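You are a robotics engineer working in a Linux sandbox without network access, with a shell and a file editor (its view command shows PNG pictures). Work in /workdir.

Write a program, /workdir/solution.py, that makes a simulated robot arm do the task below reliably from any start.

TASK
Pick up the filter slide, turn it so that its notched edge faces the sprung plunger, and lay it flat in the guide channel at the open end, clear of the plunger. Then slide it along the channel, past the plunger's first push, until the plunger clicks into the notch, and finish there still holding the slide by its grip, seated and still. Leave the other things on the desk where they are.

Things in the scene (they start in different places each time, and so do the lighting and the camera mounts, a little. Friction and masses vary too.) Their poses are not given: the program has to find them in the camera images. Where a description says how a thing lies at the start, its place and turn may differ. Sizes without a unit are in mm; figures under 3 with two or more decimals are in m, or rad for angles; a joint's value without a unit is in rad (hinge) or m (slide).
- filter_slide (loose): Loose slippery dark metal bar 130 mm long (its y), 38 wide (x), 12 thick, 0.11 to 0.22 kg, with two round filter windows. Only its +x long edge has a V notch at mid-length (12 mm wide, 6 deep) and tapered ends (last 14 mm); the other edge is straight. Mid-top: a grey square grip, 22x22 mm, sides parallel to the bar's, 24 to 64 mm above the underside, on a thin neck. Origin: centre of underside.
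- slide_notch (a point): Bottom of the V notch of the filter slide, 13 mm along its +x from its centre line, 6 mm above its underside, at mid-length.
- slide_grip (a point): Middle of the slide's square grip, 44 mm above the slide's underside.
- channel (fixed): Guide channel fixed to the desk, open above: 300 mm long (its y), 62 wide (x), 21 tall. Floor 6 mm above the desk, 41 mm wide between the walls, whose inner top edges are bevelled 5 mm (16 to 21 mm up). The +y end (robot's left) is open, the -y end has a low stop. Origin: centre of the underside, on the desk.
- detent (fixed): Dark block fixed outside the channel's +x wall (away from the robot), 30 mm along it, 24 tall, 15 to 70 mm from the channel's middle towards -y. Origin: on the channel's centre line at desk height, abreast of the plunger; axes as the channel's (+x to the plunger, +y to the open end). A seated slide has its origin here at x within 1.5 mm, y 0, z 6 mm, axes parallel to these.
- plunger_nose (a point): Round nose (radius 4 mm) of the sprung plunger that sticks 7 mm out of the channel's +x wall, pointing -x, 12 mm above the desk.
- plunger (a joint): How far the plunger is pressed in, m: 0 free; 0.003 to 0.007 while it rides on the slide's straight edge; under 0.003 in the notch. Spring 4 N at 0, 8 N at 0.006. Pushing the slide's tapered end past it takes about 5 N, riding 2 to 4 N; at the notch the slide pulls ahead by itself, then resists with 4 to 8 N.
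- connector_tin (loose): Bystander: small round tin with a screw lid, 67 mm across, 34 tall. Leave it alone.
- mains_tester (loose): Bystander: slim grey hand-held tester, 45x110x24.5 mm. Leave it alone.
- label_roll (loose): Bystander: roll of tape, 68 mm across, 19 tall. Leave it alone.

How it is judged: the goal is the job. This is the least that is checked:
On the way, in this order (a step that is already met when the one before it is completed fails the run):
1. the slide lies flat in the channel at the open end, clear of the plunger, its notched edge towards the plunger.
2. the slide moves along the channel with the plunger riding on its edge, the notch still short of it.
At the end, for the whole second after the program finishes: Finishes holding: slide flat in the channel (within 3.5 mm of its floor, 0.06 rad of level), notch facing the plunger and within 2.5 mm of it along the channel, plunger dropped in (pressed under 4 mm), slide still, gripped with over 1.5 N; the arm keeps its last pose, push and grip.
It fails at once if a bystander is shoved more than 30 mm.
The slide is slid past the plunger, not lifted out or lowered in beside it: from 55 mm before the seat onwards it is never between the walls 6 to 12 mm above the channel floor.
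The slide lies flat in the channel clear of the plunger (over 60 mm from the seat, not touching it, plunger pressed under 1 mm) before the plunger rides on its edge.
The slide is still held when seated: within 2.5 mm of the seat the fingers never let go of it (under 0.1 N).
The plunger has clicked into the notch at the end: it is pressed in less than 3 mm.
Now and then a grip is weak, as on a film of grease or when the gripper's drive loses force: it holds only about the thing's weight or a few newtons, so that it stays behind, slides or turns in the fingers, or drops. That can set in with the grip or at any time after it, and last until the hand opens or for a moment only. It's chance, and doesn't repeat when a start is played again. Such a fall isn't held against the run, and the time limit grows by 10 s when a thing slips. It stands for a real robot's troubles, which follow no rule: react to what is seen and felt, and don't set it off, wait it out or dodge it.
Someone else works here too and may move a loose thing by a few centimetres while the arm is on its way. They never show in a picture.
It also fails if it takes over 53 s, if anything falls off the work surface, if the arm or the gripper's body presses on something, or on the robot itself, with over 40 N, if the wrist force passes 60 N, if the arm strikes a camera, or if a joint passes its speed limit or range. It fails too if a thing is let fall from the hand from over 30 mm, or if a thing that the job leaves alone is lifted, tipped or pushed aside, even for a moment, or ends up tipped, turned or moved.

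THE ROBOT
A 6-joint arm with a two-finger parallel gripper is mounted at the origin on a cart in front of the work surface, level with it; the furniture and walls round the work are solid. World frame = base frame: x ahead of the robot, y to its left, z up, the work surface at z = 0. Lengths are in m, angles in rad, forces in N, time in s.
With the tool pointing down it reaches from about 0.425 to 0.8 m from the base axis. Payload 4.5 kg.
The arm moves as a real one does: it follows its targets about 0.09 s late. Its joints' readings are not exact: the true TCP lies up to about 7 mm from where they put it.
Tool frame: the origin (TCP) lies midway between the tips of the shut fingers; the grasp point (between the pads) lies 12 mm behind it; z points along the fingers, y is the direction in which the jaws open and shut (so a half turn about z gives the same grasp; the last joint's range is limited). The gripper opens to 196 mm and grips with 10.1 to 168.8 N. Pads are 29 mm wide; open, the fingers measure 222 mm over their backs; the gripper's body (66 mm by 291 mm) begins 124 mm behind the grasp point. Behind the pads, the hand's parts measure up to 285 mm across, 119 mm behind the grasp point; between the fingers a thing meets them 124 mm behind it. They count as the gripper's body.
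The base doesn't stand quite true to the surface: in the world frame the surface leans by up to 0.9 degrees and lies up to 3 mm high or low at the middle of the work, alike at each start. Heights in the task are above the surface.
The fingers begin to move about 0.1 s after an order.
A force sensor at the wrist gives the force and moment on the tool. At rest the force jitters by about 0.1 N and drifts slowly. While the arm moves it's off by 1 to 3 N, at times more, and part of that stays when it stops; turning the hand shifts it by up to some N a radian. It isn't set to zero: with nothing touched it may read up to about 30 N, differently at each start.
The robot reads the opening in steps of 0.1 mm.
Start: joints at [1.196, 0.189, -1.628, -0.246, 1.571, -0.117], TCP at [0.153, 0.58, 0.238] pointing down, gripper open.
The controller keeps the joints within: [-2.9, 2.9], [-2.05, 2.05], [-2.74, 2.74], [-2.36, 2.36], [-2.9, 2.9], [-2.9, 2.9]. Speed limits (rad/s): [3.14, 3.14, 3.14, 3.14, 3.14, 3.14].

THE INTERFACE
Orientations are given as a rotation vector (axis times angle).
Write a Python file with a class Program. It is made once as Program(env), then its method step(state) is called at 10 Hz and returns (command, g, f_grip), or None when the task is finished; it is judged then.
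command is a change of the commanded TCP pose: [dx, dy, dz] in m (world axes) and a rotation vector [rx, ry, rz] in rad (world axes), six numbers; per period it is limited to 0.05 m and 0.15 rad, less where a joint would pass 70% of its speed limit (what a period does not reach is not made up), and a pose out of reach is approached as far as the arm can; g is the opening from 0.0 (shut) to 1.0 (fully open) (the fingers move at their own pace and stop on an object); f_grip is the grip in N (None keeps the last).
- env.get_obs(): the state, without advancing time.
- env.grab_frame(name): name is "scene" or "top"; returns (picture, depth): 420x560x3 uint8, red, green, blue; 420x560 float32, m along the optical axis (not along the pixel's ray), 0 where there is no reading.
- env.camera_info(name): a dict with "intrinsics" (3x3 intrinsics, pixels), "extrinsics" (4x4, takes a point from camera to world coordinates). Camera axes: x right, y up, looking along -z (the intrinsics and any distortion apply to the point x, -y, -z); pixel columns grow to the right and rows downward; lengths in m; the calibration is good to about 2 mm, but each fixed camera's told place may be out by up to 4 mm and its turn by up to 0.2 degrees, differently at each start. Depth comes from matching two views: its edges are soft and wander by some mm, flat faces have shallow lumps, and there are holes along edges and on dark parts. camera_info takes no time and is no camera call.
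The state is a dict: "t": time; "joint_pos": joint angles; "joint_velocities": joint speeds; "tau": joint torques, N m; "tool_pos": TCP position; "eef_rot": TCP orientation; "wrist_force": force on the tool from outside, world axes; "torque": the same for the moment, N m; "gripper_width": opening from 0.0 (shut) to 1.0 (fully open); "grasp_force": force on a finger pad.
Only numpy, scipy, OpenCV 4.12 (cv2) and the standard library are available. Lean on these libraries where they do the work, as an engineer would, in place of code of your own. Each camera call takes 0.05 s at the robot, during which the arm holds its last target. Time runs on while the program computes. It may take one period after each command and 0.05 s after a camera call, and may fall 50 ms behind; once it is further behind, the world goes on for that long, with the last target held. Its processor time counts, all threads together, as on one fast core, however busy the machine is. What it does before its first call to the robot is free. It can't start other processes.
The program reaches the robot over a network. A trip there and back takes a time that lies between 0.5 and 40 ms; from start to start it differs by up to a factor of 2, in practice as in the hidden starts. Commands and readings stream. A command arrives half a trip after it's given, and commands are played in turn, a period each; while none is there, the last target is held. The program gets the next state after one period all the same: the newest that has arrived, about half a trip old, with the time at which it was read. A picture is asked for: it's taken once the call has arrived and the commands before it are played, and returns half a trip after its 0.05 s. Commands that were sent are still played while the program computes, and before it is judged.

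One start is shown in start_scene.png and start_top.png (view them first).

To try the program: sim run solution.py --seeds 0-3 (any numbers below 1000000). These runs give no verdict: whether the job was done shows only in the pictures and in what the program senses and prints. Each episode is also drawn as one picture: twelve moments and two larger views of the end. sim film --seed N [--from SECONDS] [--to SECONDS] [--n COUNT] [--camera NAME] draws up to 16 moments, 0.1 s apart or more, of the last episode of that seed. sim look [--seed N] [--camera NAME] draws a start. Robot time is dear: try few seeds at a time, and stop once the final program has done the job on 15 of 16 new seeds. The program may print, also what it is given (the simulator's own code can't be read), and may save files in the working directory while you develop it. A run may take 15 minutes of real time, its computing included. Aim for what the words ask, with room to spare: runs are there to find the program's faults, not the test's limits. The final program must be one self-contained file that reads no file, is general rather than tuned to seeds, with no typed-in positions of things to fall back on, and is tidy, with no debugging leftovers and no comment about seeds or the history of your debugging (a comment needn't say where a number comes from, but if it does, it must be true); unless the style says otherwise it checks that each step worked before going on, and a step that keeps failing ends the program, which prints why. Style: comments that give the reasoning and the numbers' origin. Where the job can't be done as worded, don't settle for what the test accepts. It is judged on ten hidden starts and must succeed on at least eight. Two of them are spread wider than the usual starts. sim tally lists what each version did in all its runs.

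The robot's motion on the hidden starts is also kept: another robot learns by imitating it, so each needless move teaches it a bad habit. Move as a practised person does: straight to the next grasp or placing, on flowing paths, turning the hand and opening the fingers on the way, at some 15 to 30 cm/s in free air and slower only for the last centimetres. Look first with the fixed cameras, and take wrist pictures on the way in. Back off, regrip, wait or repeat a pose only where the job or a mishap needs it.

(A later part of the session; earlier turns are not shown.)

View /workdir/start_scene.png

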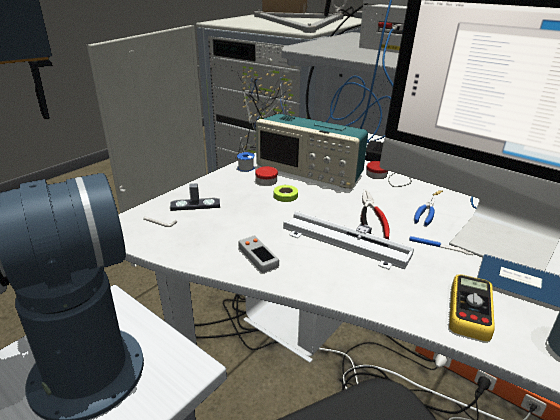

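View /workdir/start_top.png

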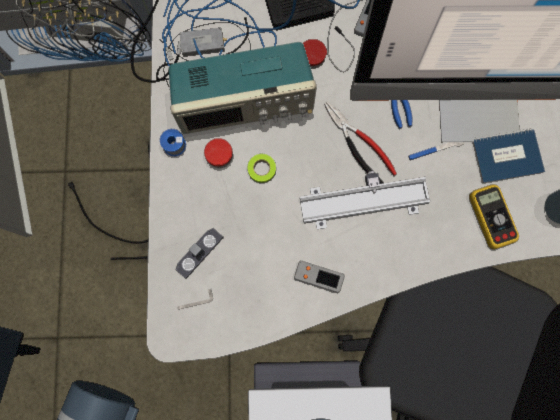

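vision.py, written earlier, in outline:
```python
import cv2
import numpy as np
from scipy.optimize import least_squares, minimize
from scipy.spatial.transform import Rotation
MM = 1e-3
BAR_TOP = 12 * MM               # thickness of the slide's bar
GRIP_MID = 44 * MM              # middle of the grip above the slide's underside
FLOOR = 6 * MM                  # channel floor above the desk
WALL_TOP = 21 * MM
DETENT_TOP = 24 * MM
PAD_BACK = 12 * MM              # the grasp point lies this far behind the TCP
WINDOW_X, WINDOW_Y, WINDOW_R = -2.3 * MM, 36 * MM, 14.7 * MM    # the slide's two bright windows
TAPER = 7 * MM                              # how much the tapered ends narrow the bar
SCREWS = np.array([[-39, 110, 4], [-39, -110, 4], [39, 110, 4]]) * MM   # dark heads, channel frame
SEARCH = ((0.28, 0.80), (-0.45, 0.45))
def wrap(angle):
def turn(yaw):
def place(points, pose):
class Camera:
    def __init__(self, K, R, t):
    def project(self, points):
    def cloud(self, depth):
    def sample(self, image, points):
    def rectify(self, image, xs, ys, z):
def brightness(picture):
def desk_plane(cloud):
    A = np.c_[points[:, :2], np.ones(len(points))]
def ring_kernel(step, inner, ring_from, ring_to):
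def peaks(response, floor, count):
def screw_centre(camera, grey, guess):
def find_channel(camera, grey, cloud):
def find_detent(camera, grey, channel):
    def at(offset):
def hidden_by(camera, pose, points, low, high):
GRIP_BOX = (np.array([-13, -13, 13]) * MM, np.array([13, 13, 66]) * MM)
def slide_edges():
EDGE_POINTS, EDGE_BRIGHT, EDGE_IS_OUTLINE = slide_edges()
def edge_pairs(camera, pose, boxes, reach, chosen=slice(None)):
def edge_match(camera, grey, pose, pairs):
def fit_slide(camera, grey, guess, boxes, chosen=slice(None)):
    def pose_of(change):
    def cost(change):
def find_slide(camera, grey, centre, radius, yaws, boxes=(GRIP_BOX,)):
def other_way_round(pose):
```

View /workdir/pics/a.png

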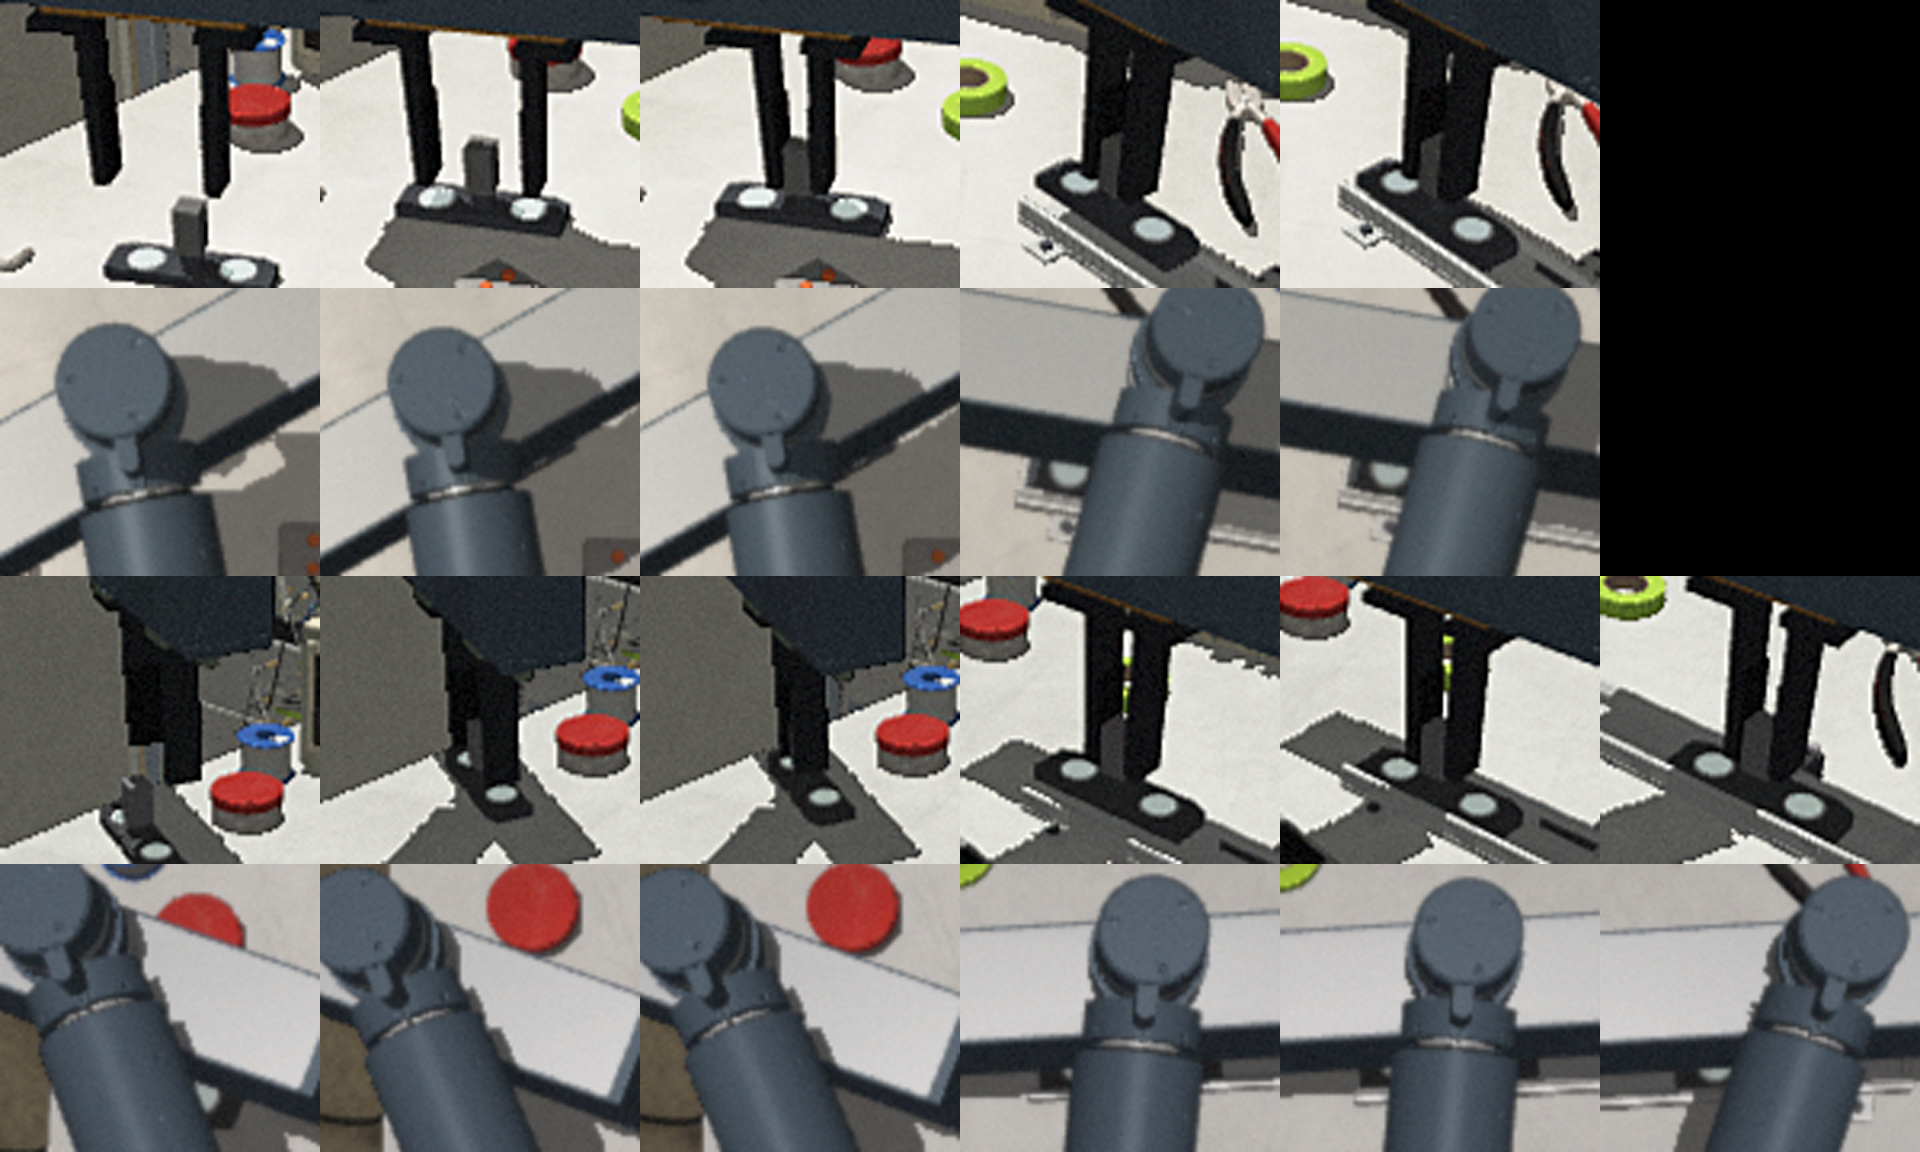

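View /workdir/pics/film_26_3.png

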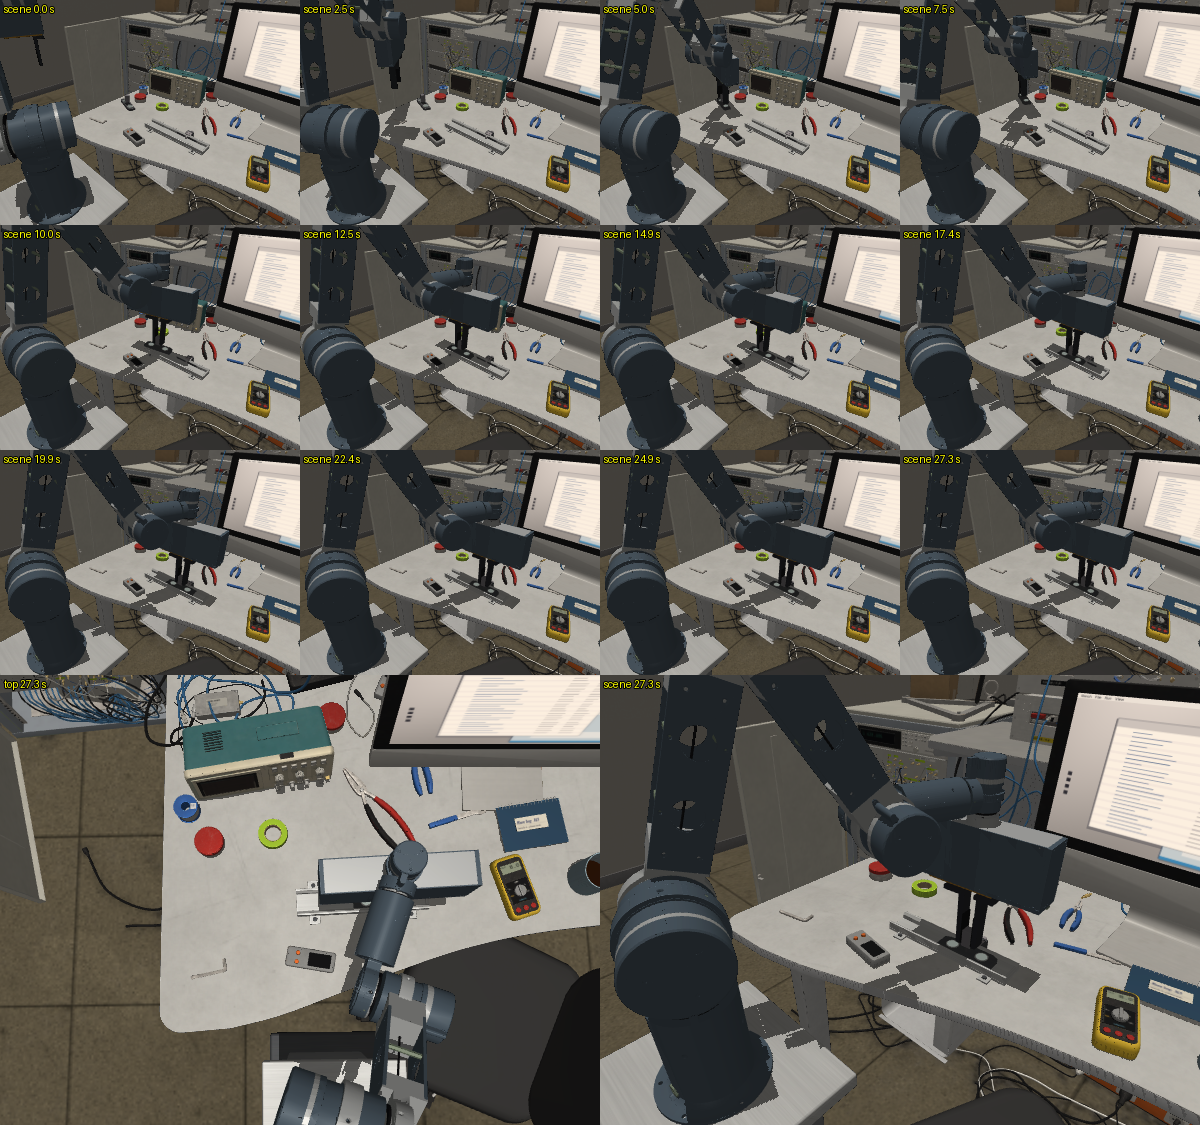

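```bash
cd /workdir; cat > t3.py <<'E'
import sys,pickle
from vision import *
class U(pickle.Unpickler):
    def find_class(s,m,n):
        return Camera if n=='Camera' else super().find_class(m,n)
np.set_printoptions(suppress=True,linewidth=200)
FB=(np.array([-17,-29,28])*MM,np.array([17,29,170])*MM)
for f in ('log/e0.519.pkl','log/e0.507.pkl'):
    log,fr,C,ch,sl,de=U(open(f,'rb')).load();Rc=turn(ch[3]);print('de',de)
    for tag,sc,tp,p,cmd,_,_ in fr[2:]:
        g=brightness(sc[0]);z=p[2]-.0326
        s,q=find_slide(C['scene'],g,np.r_[p[:2],z],.03,[cmd[3]],(GRIP_BOX,FB))
        s2,q2=fit_slide(C['scene'],g,s,(GRIP_BOX,FB),~EDGE_IS_OUTLINE)
        print(tag,'tool',((p-ch[:3])@Rc*1e3).round(1),'all',((s[:3]-p)@Rc*1e3).round(1),round(wrap(s[3]-cmd[3]),3),round(q,2),'win',((s2[:3]-p)@Rc*1e3).round(1),round(wrap(s2[3]-cmd[3]),3),round(q2,2))
        if tag in('above','floor','end'):
            s3,q3=fit_slide(C['top'],brightness(tp[0]),s2,[],(EDGE_POINTS[:,0]<0)&(EDGE_POINTS[:,1]>.02)&~EDGE_IS_OUTLINE);print('   top',((s3[:3]-p)@Rc*1e3).round(1),q3)
E
python3 t3.py
```

```text
de -0.02875
closed tool [-138.4  293.4   32.6] all [  0.2  -0.1 -32.6] 0.0 0.99 win [ -0.3  -0.2 -32.6] 0.011 1.0
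above tool [ 0.1 80.5 62.5] all [ -1.8  -0.7 -32.6] -0.017 1.0 win [ -1.5  -0.5 -32.6] -0.038 1.0
   top [ -1.3   1.3 -32.6] 0.9999049
floor tool [ 2.5 81.4 47.5] all [ -2.8  -0.7 -32.6] -0.009 1.0 win [ -0.7  -0.7 -32.6] -0.056 1.0
   top [ -2.    1.  -32.6] 0.99980515
de -0.043750000000000004
closed tool [ 52.1 380.   32.7] all [ -3.5  -6.4 -32.6] 0.008 0.98 win [ -2.8  -7.6 -32.6] -0.01 1.0
above tool [ 0.2 80.5 62.6] all [ -5.7  -4.2 -32.6] 0.001 1.0 win [ -5.1  -4.1 -32.6] -0.027 1.0
   top [ -7.3  -7.  -32.6] 0.40718758
floor tool [ 7.5 84.5 38. ] all [ -7.1  -4.2 -32.6] 0.008 0.57 win [ -4.9  -3.9 -32.6] -0.013 1.0
   top [ -7.1  -6.2 -32.6] 0.37708032
end tool [  5.5 -41.   39.2] all [ -6.1  -3.3 -32.6] -0.001 0.6 win [ -5.2  -3.4 -32.6] 0.001 1.0
   top [ -6.9  -0.9 -32.6] 0.5440031
```

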